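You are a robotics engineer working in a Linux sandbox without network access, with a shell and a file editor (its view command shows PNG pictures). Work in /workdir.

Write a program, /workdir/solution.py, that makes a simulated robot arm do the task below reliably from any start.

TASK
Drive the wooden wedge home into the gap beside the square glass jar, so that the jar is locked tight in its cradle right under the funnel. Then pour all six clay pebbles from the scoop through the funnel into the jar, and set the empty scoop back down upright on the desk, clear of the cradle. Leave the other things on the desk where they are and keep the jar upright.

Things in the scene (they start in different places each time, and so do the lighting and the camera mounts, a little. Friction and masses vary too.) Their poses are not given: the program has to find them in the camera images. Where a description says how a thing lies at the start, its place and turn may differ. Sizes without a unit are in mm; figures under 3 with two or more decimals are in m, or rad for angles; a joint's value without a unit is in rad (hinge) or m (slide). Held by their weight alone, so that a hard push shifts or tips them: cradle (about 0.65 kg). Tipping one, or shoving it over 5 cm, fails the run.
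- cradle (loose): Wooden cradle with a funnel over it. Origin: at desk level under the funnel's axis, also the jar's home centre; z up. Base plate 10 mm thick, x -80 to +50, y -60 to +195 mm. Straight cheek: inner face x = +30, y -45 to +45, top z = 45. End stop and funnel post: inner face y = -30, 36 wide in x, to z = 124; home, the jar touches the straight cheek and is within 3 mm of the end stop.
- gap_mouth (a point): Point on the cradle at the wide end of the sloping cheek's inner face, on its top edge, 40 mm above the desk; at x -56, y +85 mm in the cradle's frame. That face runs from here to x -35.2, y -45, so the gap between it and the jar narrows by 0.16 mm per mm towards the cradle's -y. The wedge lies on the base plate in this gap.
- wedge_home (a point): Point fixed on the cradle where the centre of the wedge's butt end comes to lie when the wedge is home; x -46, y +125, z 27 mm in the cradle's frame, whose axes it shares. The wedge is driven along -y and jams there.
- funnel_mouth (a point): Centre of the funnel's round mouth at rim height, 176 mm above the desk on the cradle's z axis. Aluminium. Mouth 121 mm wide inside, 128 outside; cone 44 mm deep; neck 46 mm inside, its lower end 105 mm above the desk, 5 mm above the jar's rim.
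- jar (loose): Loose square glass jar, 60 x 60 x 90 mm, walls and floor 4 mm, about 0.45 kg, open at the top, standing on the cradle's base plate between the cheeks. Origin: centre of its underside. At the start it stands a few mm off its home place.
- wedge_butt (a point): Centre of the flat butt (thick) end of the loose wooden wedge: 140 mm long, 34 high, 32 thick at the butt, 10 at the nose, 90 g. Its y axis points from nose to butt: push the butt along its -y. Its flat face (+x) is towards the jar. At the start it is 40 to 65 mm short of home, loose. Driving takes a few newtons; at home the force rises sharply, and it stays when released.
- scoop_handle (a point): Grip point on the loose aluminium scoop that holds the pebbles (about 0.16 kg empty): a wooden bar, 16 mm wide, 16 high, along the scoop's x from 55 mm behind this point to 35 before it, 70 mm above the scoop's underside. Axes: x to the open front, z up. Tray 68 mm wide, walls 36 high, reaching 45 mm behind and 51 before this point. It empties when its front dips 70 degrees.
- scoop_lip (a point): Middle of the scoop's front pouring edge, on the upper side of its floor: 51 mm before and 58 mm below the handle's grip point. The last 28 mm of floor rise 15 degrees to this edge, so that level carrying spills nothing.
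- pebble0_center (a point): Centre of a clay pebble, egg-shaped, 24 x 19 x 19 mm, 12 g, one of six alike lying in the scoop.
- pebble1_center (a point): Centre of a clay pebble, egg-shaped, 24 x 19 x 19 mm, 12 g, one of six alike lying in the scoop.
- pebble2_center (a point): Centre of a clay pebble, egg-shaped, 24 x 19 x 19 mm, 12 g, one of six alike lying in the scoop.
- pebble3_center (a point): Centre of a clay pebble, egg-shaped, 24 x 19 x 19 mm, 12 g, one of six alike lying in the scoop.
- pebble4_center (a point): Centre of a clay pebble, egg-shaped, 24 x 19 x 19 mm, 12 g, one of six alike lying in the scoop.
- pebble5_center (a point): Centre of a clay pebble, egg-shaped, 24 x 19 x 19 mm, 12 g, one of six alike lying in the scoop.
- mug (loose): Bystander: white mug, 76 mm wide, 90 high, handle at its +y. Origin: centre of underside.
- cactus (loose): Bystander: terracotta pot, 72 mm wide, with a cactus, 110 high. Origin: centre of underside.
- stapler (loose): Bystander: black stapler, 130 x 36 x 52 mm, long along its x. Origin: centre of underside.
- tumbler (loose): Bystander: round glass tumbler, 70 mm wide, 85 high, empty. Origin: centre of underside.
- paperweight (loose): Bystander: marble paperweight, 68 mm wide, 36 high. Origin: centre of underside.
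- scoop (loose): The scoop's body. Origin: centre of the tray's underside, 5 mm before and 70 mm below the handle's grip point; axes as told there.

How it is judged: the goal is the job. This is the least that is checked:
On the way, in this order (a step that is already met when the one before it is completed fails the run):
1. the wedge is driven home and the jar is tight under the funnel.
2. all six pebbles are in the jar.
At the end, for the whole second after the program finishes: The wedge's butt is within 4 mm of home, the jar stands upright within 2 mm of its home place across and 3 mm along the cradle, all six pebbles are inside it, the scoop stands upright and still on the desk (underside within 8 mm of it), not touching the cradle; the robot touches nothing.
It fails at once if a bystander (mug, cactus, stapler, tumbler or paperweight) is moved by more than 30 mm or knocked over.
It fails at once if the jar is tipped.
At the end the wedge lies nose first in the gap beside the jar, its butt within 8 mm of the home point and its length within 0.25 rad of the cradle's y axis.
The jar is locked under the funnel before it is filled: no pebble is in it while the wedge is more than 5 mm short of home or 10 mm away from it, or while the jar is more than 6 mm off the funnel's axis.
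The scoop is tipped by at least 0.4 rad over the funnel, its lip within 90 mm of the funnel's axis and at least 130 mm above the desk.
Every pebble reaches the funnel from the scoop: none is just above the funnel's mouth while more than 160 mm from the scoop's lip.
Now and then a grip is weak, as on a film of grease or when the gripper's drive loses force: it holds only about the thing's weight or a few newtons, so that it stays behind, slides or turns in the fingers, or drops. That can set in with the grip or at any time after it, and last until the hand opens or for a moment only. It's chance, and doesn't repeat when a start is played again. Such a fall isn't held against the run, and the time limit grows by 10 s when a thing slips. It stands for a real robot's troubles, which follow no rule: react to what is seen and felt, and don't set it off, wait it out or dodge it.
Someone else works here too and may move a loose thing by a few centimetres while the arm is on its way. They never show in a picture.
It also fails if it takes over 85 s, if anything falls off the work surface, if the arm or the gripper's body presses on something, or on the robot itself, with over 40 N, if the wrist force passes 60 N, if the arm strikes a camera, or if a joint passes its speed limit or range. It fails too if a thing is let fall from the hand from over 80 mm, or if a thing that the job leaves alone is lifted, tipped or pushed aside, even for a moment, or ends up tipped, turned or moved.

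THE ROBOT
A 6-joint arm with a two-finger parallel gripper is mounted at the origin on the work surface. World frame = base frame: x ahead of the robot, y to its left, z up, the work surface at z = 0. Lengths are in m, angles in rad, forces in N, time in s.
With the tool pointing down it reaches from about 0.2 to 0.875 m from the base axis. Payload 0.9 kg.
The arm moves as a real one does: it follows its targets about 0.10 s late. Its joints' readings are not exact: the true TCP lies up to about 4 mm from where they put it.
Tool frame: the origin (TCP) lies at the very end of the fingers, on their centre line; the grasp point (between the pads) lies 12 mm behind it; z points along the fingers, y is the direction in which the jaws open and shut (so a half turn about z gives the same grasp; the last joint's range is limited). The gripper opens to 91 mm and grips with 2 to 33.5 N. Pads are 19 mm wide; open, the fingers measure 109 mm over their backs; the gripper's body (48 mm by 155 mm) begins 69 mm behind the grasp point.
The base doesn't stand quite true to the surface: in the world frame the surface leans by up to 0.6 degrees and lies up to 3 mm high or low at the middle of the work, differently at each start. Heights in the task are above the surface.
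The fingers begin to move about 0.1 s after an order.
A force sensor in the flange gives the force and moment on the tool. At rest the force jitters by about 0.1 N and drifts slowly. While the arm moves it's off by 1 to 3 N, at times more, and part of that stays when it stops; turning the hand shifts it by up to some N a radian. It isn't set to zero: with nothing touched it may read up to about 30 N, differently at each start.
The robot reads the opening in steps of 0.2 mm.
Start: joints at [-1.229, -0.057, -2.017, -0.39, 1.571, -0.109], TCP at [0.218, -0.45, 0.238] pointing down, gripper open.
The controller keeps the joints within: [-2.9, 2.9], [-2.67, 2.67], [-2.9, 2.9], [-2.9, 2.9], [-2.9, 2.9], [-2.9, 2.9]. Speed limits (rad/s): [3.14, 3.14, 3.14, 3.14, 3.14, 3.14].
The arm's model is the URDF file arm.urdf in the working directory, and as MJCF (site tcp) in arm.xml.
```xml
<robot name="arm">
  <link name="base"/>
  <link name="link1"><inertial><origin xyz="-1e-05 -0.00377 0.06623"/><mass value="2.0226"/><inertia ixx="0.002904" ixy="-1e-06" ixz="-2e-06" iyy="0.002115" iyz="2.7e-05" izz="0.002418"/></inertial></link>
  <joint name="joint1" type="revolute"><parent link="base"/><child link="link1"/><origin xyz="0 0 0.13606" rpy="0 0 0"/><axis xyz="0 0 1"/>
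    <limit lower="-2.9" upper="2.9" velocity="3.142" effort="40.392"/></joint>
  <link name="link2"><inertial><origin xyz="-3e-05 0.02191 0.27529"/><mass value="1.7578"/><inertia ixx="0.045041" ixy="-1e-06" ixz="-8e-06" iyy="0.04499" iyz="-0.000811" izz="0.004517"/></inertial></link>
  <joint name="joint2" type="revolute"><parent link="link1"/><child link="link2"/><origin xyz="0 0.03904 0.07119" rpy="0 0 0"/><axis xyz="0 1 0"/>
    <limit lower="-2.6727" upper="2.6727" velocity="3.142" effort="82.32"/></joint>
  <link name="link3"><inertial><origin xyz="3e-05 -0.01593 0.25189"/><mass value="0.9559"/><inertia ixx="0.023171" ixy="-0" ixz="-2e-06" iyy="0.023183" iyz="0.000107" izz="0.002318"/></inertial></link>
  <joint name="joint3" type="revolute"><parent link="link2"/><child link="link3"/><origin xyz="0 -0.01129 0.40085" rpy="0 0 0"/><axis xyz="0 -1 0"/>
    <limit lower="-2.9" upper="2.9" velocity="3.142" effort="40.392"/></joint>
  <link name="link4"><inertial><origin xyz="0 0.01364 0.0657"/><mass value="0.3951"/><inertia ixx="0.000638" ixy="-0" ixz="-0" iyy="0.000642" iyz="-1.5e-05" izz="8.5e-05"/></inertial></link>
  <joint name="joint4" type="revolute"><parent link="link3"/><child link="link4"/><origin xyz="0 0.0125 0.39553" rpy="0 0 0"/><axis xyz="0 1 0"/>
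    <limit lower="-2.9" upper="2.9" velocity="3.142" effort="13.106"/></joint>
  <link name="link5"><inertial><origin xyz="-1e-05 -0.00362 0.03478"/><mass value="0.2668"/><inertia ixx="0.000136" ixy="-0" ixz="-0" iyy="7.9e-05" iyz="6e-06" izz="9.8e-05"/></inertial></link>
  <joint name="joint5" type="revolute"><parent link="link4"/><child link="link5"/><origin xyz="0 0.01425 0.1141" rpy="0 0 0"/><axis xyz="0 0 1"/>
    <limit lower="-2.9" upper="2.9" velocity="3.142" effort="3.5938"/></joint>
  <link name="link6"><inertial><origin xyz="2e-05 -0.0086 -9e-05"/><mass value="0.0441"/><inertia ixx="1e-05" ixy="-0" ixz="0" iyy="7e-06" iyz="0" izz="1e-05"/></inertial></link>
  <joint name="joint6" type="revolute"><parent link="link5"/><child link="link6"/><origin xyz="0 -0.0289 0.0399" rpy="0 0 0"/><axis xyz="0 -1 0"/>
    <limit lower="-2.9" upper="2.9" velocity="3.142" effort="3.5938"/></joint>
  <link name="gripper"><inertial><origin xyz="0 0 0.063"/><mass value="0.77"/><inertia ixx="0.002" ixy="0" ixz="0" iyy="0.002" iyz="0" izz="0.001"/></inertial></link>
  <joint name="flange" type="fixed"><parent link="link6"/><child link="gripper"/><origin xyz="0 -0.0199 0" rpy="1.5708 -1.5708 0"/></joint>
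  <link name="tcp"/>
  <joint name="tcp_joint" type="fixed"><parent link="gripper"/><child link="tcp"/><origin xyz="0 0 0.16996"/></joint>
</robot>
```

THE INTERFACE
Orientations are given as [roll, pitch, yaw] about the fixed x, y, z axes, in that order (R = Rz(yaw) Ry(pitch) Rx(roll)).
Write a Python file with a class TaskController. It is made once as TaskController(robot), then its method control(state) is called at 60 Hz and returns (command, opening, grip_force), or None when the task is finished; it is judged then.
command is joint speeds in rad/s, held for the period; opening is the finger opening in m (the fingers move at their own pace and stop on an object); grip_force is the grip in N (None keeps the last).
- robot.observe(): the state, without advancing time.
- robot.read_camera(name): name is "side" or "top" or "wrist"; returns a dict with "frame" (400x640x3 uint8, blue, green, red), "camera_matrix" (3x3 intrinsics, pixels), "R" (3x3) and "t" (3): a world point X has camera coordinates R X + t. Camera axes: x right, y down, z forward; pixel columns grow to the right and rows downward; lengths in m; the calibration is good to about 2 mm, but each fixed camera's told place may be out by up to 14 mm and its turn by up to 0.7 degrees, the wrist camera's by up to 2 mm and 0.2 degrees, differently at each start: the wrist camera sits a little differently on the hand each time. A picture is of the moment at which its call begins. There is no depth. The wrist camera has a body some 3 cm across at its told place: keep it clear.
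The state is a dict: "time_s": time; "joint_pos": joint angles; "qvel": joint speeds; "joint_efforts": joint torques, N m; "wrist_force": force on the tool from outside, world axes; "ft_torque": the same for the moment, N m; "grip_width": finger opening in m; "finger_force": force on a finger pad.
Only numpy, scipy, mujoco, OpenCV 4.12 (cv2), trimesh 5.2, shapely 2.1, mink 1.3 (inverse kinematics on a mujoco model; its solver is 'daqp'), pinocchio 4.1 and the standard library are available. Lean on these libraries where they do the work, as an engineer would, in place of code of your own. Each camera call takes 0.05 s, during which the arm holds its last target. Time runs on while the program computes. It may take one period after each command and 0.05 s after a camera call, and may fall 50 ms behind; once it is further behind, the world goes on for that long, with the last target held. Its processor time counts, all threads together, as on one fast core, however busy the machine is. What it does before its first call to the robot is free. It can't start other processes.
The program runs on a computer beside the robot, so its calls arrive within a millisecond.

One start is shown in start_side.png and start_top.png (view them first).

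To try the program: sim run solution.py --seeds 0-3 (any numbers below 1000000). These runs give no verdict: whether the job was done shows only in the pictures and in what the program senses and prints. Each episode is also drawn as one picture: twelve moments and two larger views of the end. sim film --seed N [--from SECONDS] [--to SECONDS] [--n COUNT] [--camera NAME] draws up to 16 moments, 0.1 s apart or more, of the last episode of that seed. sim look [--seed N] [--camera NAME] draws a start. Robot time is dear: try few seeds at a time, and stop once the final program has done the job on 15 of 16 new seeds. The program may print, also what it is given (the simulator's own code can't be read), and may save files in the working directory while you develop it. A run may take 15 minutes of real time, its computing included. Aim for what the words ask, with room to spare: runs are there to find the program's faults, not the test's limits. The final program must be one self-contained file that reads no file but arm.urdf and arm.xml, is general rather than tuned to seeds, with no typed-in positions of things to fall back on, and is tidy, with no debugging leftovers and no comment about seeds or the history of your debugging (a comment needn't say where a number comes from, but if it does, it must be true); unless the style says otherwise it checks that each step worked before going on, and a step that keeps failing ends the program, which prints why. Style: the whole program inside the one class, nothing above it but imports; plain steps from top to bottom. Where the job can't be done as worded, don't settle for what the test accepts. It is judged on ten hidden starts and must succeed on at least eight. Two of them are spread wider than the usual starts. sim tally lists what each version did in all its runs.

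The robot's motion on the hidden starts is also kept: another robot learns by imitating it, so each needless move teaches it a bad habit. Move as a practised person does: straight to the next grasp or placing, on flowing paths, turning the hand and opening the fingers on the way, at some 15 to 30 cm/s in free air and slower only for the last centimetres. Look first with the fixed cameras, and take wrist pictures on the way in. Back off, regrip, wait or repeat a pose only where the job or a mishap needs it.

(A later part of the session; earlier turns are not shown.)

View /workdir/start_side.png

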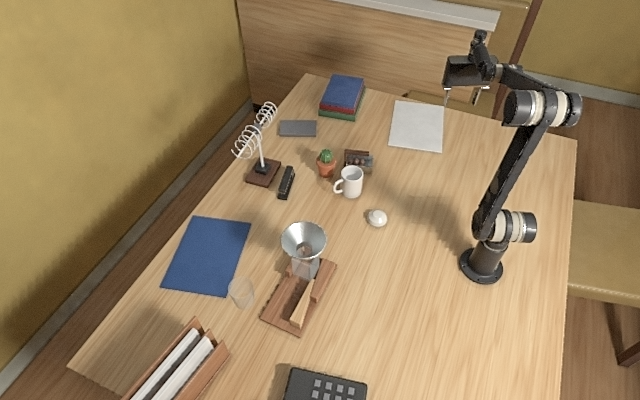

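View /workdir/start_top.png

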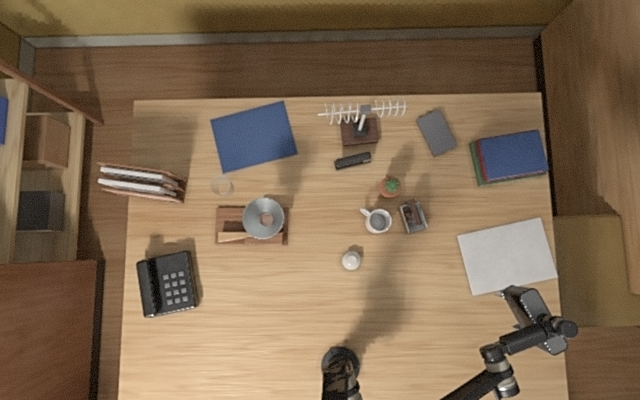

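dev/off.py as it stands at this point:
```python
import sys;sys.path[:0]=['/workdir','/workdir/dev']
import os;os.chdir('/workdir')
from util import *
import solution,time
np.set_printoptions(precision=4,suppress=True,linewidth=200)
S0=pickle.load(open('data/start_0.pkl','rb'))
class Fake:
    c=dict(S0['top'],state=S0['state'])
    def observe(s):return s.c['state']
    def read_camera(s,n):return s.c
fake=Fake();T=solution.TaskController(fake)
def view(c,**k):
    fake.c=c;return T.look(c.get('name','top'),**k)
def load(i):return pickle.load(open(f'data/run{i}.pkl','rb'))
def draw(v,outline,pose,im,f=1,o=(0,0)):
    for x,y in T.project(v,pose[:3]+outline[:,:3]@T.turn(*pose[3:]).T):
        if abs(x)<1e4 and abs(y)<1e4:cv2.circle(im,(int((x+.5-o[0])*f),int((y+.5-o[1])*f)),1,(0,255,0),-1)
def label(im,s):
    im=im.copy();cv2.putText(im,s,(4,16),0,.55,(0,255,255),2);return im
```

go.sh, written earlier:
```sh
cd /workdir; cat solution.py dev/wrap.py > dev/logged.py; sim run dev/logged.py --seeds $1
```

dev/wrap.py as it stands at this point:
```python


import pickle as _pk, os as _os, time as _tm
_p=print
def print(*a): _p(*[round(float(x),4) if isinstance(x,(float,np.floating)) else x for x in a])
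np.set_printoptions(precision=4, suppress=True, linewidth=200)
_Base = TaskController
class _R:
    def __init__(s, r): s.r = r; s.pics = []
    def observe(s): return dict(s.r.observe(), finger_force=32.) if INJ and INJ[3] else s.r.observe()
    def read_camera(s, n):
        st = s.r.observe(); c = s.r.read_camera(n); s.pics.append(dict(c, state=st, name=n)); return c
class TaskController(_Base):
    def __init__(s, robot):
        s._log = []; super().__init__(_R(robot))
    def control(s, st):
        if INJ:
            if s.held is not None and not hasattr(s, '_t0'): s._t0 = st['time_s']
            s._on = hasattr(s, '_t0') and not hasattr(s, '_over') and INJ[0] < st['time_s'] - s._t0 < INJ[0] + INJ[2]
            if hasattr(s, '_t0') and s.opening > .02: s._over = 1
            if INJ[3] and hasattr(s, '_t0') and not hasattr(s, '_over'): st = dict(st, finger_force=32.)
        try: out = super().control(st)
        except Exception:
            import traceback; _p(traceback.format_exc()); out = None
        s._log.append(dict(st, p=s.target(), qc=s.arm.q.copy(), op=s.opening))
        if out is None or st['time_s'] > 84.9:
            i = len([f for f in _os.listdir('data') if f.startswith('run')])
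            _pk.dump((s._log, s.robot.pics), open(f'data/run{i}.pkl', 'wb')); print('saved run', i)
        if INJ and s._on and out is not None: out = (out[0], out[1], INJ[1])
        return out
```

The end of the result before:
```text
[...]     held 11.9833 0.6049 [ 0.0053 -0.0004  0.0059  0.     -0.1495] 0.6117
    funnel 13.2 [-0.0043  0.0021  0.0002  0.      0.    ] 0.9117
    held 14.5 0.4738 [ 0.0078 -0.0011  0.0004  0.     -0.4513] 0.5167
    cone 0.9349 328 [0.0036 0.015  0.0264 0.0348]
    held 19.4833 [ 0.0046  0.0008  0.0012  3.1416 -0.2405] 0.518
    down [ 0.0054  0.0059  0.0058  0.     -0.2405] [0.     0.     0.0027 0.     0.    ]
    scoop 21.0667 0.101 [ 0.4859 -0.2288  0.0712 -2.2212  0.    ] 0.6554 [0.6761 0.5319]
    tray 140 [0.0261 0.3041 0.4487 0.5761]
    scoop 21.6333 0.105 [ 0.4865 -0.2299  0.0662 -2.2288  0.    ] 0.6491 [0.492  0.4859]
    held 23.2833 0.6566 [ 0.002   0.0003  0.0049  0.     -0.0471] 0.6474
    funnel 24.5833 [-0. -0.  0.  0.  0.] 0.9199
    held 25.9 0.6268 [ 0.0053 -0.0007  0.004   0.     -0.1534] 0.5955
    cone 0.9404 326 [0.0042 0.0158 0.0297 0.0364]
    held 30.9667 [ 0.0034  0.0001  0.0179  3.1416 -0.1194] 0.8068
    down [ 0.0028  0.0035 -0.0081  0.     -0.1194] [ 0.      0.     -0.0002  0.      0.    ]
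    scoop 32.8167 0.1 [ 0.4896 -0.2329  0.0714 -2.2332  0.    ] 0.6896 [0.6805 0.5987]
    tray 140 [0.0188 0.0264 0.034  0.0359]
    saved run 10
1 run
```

```bash
cd /workdir; sim film --seed 4 --from 14 --to 18.5 --n 12 --camera wrist; sim film --seed 7 --from 13.5 --to 21 --n 16 --camera wrist
```

```text
picture: /workdir/pics/part_0_4.png
picture: /workdir/pics/part_1_7.png
```

View /workdir/pics/part_0_4.png

View /workdir/pics/part_1_7.png

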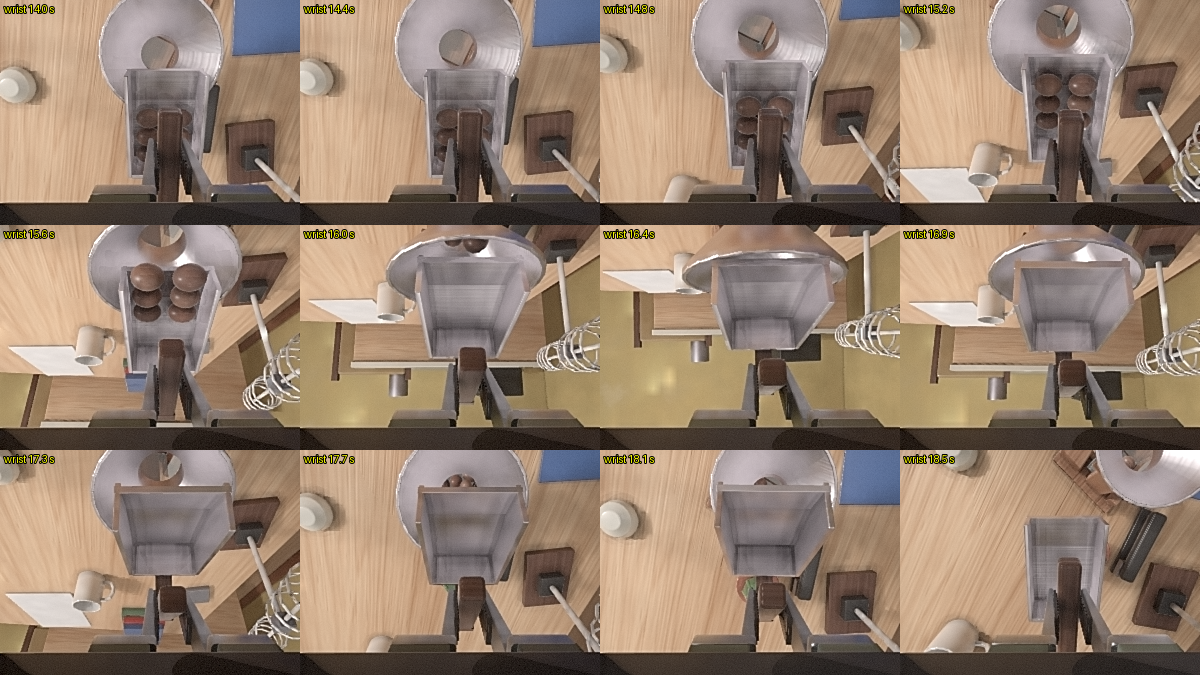

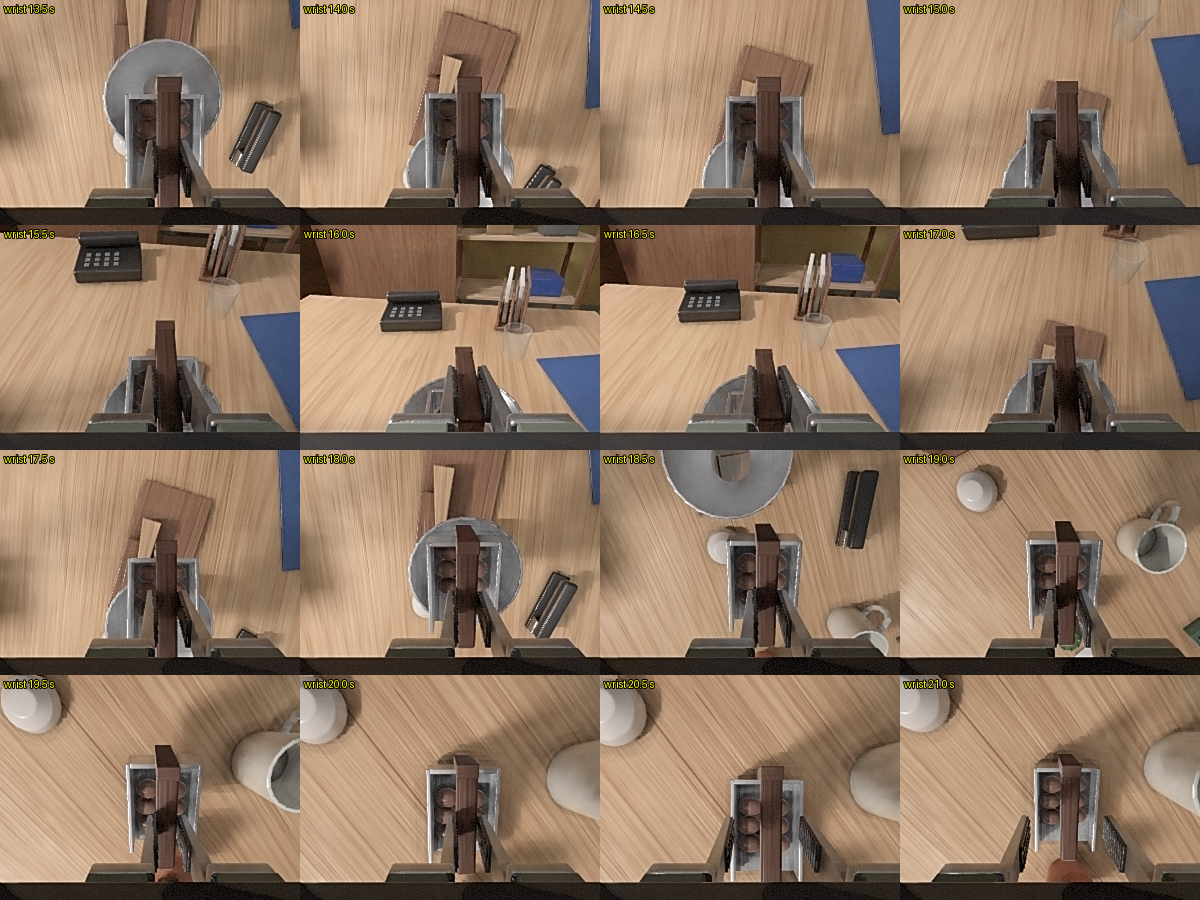

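```bash
cd /workdir; python - <<'E'
w=open('dev/wrap.py').read()
w=w.replace("out = (out[0], out[1], INJ[1])","""
            out = (out[0], out[1], INJ[1]) if INJ[1] else (out[0], .022, 2)
            if INJ[3] == 2 and len(s._log) % 18 == 0: s.robot.read_camera('wrist')""")
w=w.replace("        if out is None or st","        if INJ and INJ[3] == 2 and hasattr(s, '_over'): out = None\n        if out is None or st")
open('dev/wrap.py','w').write(w)
E
sh dev/go.sh 6-7 "(1.9,2,9,2)" | grep -E "seed|saved|Slip|Stop"; sh dev/go.sh 4 "(0.75,0,.25,1)" | tail -n +13;  sh dev/go.sh 5 "(1.4,0,.25,1)" | tail -n +13; ls -t pics | head -3
```

```text
seed 6: ran (22.46 s, 0.12 s of it while the program computed)
    Slip: the scoop has shifted in the fingers. 17.225
    saved run 12
seed 7: ran (20.2 s, 0.12 s of it while the program computed)
    Slip: the scoop has shifted in the fingers. 14.7
    saved run 11
    held 12.45 0.6736 [-0.0016 -0.0003 -0.0016  0.     -0.0361] 0.6738
    Slip: the scoop is not between the fingers. 13.0667
    scoop 13.95 0.254 [ 0.54   -0.0948  0.0747  2.4661  0.    ] 0.8022 [0.8029 0.5415]
    tray 175 [0.0708 0.1234 0.3808 0.4005]
    scoop 14.9167 0.127 [ 0.5403 -0.0944  0.074   2.4691  0.    ] 0.7868 [0.7816 0.5019]
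    held 16.4833 0.6714 [-0.0021 -0.0003 -0.0022  0.     -0.0396] 0.6719
    funnel 17.6833 [-0.      0.0033 -0.0005  0.      0.    ] 0.7521
    held 18.8833 0.4909 [-0.0009 -0.0012  0.0023  0.     -0.351 ] 0.4828
    cone 0.8926 362 [0.0557 0.0659 0.0781 0.1015]
    held 23.3167 [-0.0004 -0.0007  0.0109  0.     -0.1169] 0.7833
    down [ 0.0046 -0.0045 -0.0081  0.      0.1169] [ 0.      0.     -0.0074  0.      0.    ]
    scoop 25.4 0.107 [ 0.5444 -0.0949  0.0734  2.4724  0.    ] 0.8233 [0.8173 0.5825]
    tray 171 [0.0621 0.0706 0.0813 0.0953]
    saved run 13
1 run
    held 13.075 0.6272 [ 0.0051 -0.0002  0.0071  0.     -0.1536] 0.531
    Slip: the scoop is not between the fingers. 14.325
    scoop 15.2083 0.254 [ 0.5832 -0.12    0.065  -2.6391  0.    ] 0.3092 [0.3119 0.2197]
    top scoop [ 0.5739 -0.0521  0.07    1.7753  0.    ] [0.5081 0.5512 0.689  0.7193 0.8562 0.9398]
    scoop 18.5667 0.211 [ 0.5857 -0.1054  0.079   4.9495  0.    ] 0.495 [0.3844 0.3977]
    Stopped: the scoop does not stand upright on the desk.
    saved run 14
1 run
film_18_5.png
film_17_4.png
film_16_7.png
```

```bash
cd /workdir/dev; python -c "
from off import *
ims=[]
for r,a,b in ((13,13,16.6),(14,13,19)):
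    log,pics=load(r);ims+=[label(p['frame'] if p['name']=='wrist' else up(p['frame'][140:274,220:433],3)[:400].repeat(1,1)[:, :639].take(np.r_[0:639,638],1),'%d %.1f'%(r,p['state']['time_s'])) for p in pics if a<p['state']['time_s']<b]
cv2.imwrite('m.png',grid(ims,3))
"
```

View /workdir/m.png

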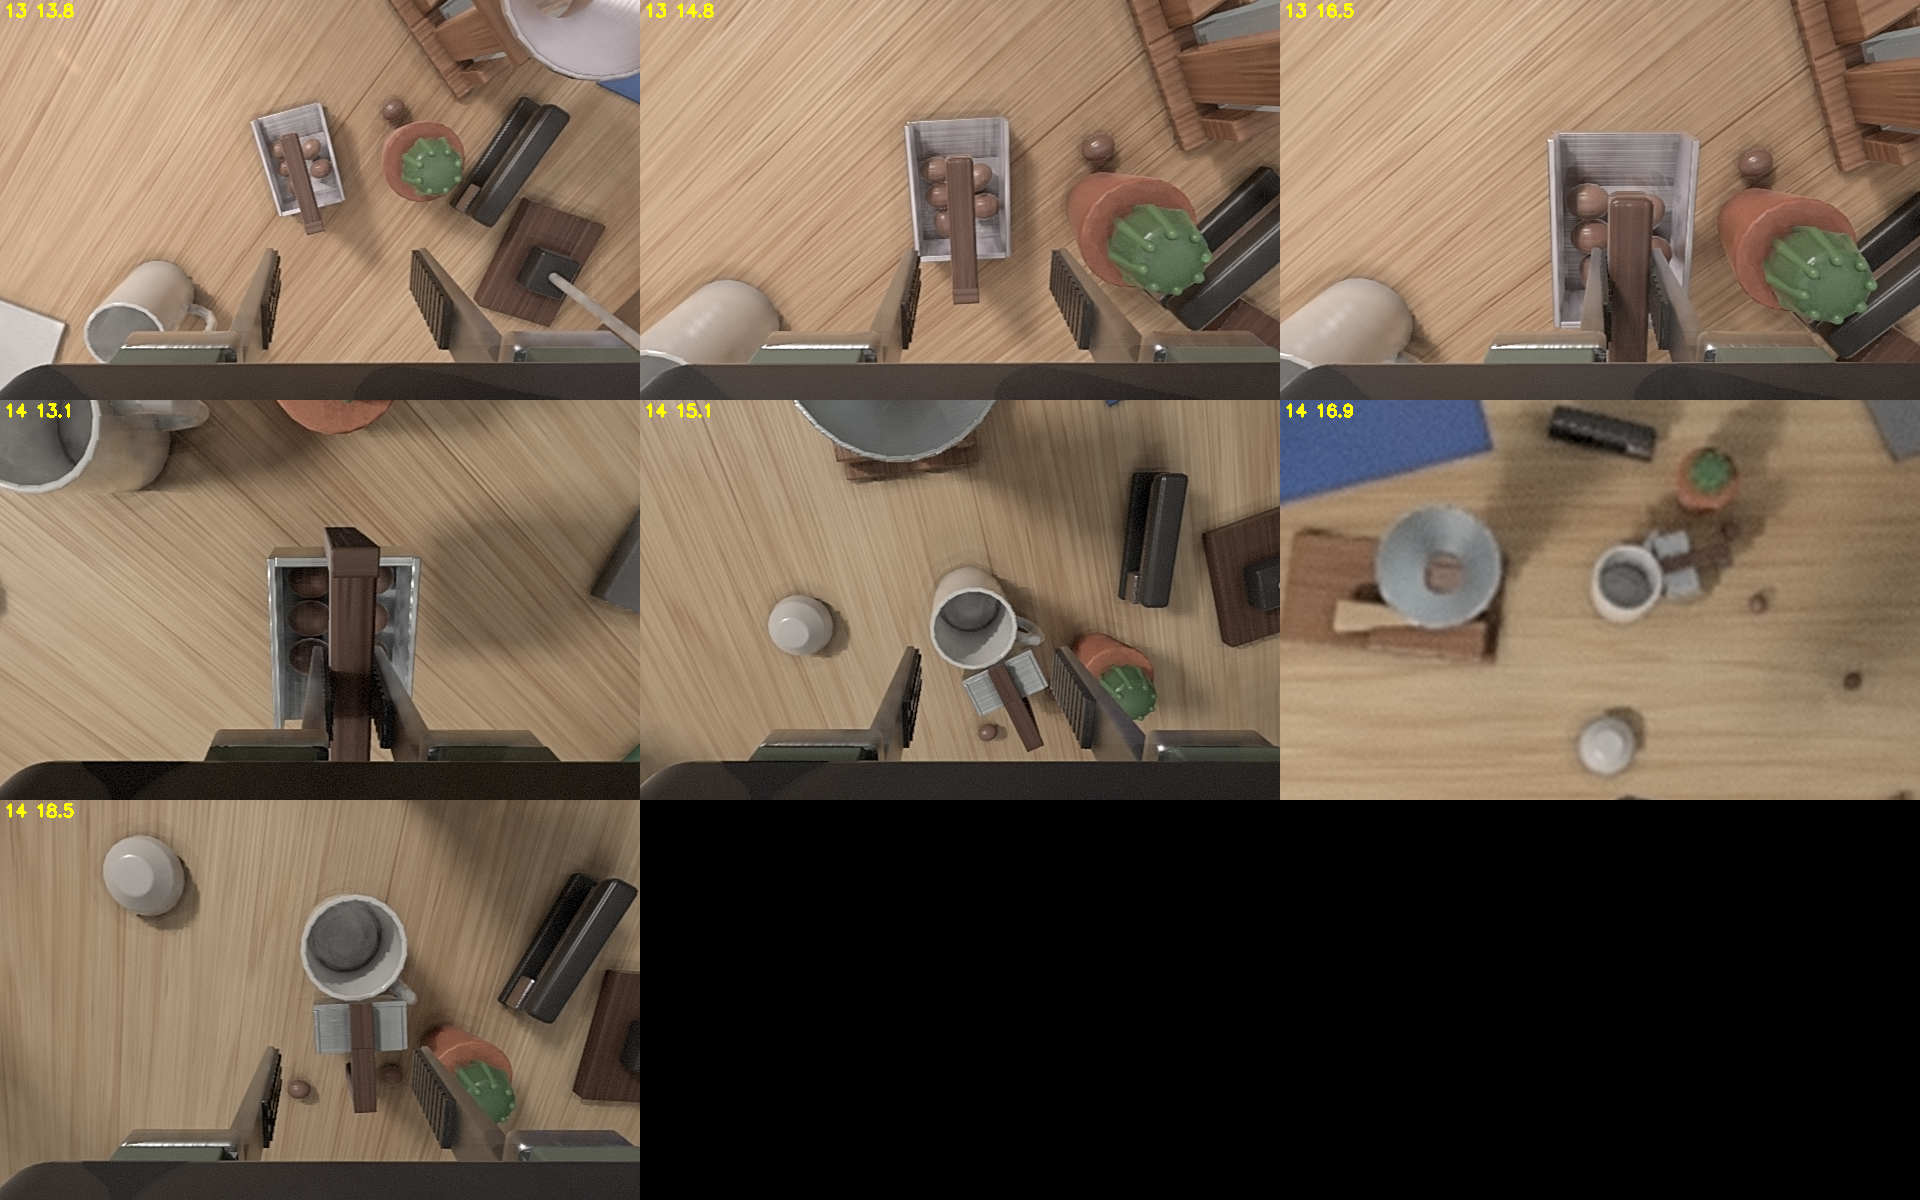

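```bash
cd /workdir/dev; cat > inh.py <<'E'
from off import *
def held_pics(r):
    log,pics=load(r);return [p for p in pics if p['name']=='wrist' and .012<p['state']['grip_width']<.019]
H={0:(-.002,0),2:(.0014,0),3:(-.0017,1),4:(.0007,1),5:(.0013,1),6:(-.003,0),7:(0,1),8:(-.0026,1),9:(.001,0),10:(.001,1),11:(.001,1),12:(-.003,0)}
if __name__=='__main__':
  ims=[]
  for r in map(int,sys.argv[1:]):
    h=np.array([H[r][0],0,.013,np.pi*H[r][1],0])
    for p in held_pics(r)[:18]:
        T.held=h;v=view(p,in_hand=True);tilt=np.arccos(T.hand()[1][2,2])
        _,u=T.fit(v,T.scoop_outline,h,[.003,.001,.003,0,.11],.003,.06)
        a,ma=T.fit(v,T.scoop_outline,h,[.001,.001,.001,0,1.],.003,.06)
        b,mb=T.sight_held(v)
        print(r,'%.1f tilt %.2f u %.2f | %5.1f %5.1f %5.2f m %.2f | %5.1f %5.1f %5.2f m %.2f'%(p['state']['time_s'],tilt,u,*((a-h)[[0,2,4]]*[1e3,1e3,1]),ma,*((b-h)[[0,2,4]]*[1e3,1e3,1]),mb))
        im=p['frame'][70:380,230:460].copy();draw(v,T.scoop_outline,b,im,1,(230,70));ims.append(label(im,'%d %.1f %.2f'%(r,p['state']['time_s'],tilt)))
  cv2.imwrite('m.png',grid(ims,8))
E
python inh.py 11 12
```

View /workdir/m.png

```text
11 12.0 tilt 0.01 u 0.59 |  -0.3   3.0  0.03 m 0.62 |   5.5   5.9 -0.15 m 0.61
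11 13.2 tilt 0.01 u 0.49 |   5.4   3.0 -0.03 m 0.46 |   6.3   4.4 -0.17 m 0.50
11 13.4 tilt 0.01 u 0.39 |   1.3   2.7 -0.11 m 0.39 |   1.9   8.7  0.16 m 0.42
11 13.8 tilt 0.00 u 0.34 |  -0.2  -7.0 -0.27 m 0.50 |   2.0  16.1 -0.20 m 0.40
11 14.1 tilt 0.02 u 0.43 |   2.3  -0.5 -0.24 m 0.56 |  19.4   8.1 -0.59 m 0.57
11 14.4 tilt 0.16 u 0.44 |   2.4  -1.2 -0.25 m 0.55 |   7.4   0.2 -0.36 m 0.53
11 14.7 tilt 0.28 u 0.33 |  -0.1  -1.0 -0.35 m 0.50 |  10.9  -1.6 -0.60 m 0.53
11 14.8 tilt 0.34 u 0.37 |  -0.7  -1.2 -0.42 m 0.48 |  -0.7  -5.3 -0.44 m 0.57
11 15.2 tilt 0.25 u 0.35 |  -0.4  -2.8 -0.48 m 0.53 |  14.4   1.3 -0.76 m 0.51
11 15.6 tilt 0.02 u 0.42 |  -2.9  -2.5 -0.19 m 0.40 |  19.2   2.2 -0.67 m 0.59
11 15.9 tilt 0.01 u 0.33 |  -0.4  -5.0  0.03 m 0.33 |   3.5  14.4  0.01 m 0.33
11 16.2 tilt 0.01 u 0.45 |  -0.1  -4.6 -0.17 m 0.46 |  -0.1  -4.1 -0.16 m 0.46
11 16.4 tilt 0.01 u 0.59 |  -0.3  -5.5 -0.21 m 0.59 |  -0.2  -4.8 -0.21 m 0.59
11 16.6 tilt 0.01 u 0.61 |   1.2  -7.1 -0.20 m 0.63 |  -0.2  -6.2 -0.15 m 0.60
11 17.0 tilt 0.01 u 0.56 |  -0.4  -8.5 -0.25 m 0.64 |  -0.4  -9.1 -0.27 m 0.69
11 17.4 tilt 0.01 u 0.55 |  -0.2  -6.0 -0.31 m 0.58 |   4.2  -9.6 -0.43 m 0.68
11 17.7 tilt 0.01 u 0.56 |  -0.5  -7.1 -0.28 m 0.62 |   3.4 -11.0 -0.40 m 0.68
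11 17.8 tilt 0.01 u 0.56 |  -0.3  -7.1 -0.28 m 0.59 |   7.2  -8.1 -0.46 m 0.67
12 13.2 tilt 0.00 u 0.71 |  -2.9  -0.5 -0.05 m 0.71 |  -3.2  -1.3 -0.06 m 0.71
12 14.6 tilt 0.00 u 0.66 |  -3.3  -1.1 -0.09 m 0.66 |  -3.3  -1.1 -0.09 m 0.65
12 14.9 tilt 0.01 u 0.64 |  -0.3  -1.7 -0.20 m 0.62 |  -1.8   0.7 -0.25 m 0.63
12 15.3 tilt 0.01 u 0.66 |  -0.8  -4.7 -0.23 m 0.66 |  -0.7  -4.4 -0.23 m 0.66
12 15.6 tilt 0.00 u 0.56 |  -2.3   1.1 -0.29 m 0.55 |   2.5  -3.9 -0.17 m 0.57
12 15.8 tilt 0.00 u 0.43 |  -1.2  -5.1 -0.21 m 0.43 |   6.7  -3.1 -0.20 m 0.42
12 16.0 tilt 0.01 u 0.36 |   0.6  -6.4 -0.38 m 0.39 |  10.4  -3.3 -0.14 m 0.40
12 16.4 tilt 0.01 u 0.31 |   4.3  -6.1  0.54 m 0.29 |   7.5 -11.8 -0.19 m 0.36
12 16.7 tilt 0.05 u 0.28 |  -1.0  -4.1 -0.40 m 0.35 |   7.5 -11.8 -0.18 m 0.38
12 17.1 tilt 0.21 u 0.32 |   1.6  -7.9 -0.31 m 0.41 |   6.0  -9.9 -0.21 m 0.45
12 17.2 tilt 0.29 u 0.35 |   1.9   0.1 -0.41 m 0.41 |   1.8 -11.6 -0.39 m 0.47
12 17.5 tilt 0.37 u 0.31 |   2.1  -2.1 -0.41 m 0.40 |   2.0 -10.7 -0.41 m 0.47
12 17.8 tilt 0.16 u 0.35 |  -0.0  -4.1  0.08 m 0.35 |   1.6 -11.5 -0.41 m 0.40
12 18.2 tilt 0.01 u 0.30 |   1.0  -4.7  0.18 m 0.28 |   6.9 -12.4 -0.22 m 0.37
12 18.3 tilt 0.01 u 0.36 |   1.5  -3.2  0.18 m 0.36 |   9.6  -1.9 -0.29 m 0.41
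12 18.6 tilt 0.01 u 0.39 |  -0.7  -5.0 -0.34 m 0.61 |  -1.0  -6.1 -0.35 m 0.59
12 18.9 tilt 0.01 u 0.41 |   0.7  -4.8 -0.30 m 0.57 |   2.7 -15.4 -0.24 m 0.66
12 19.3 tilt 0.01 u 0.41 |   1.8  -1.9 -0.32 m 0.55 |   3.6 -16.4 -0.26 m 0.74
```

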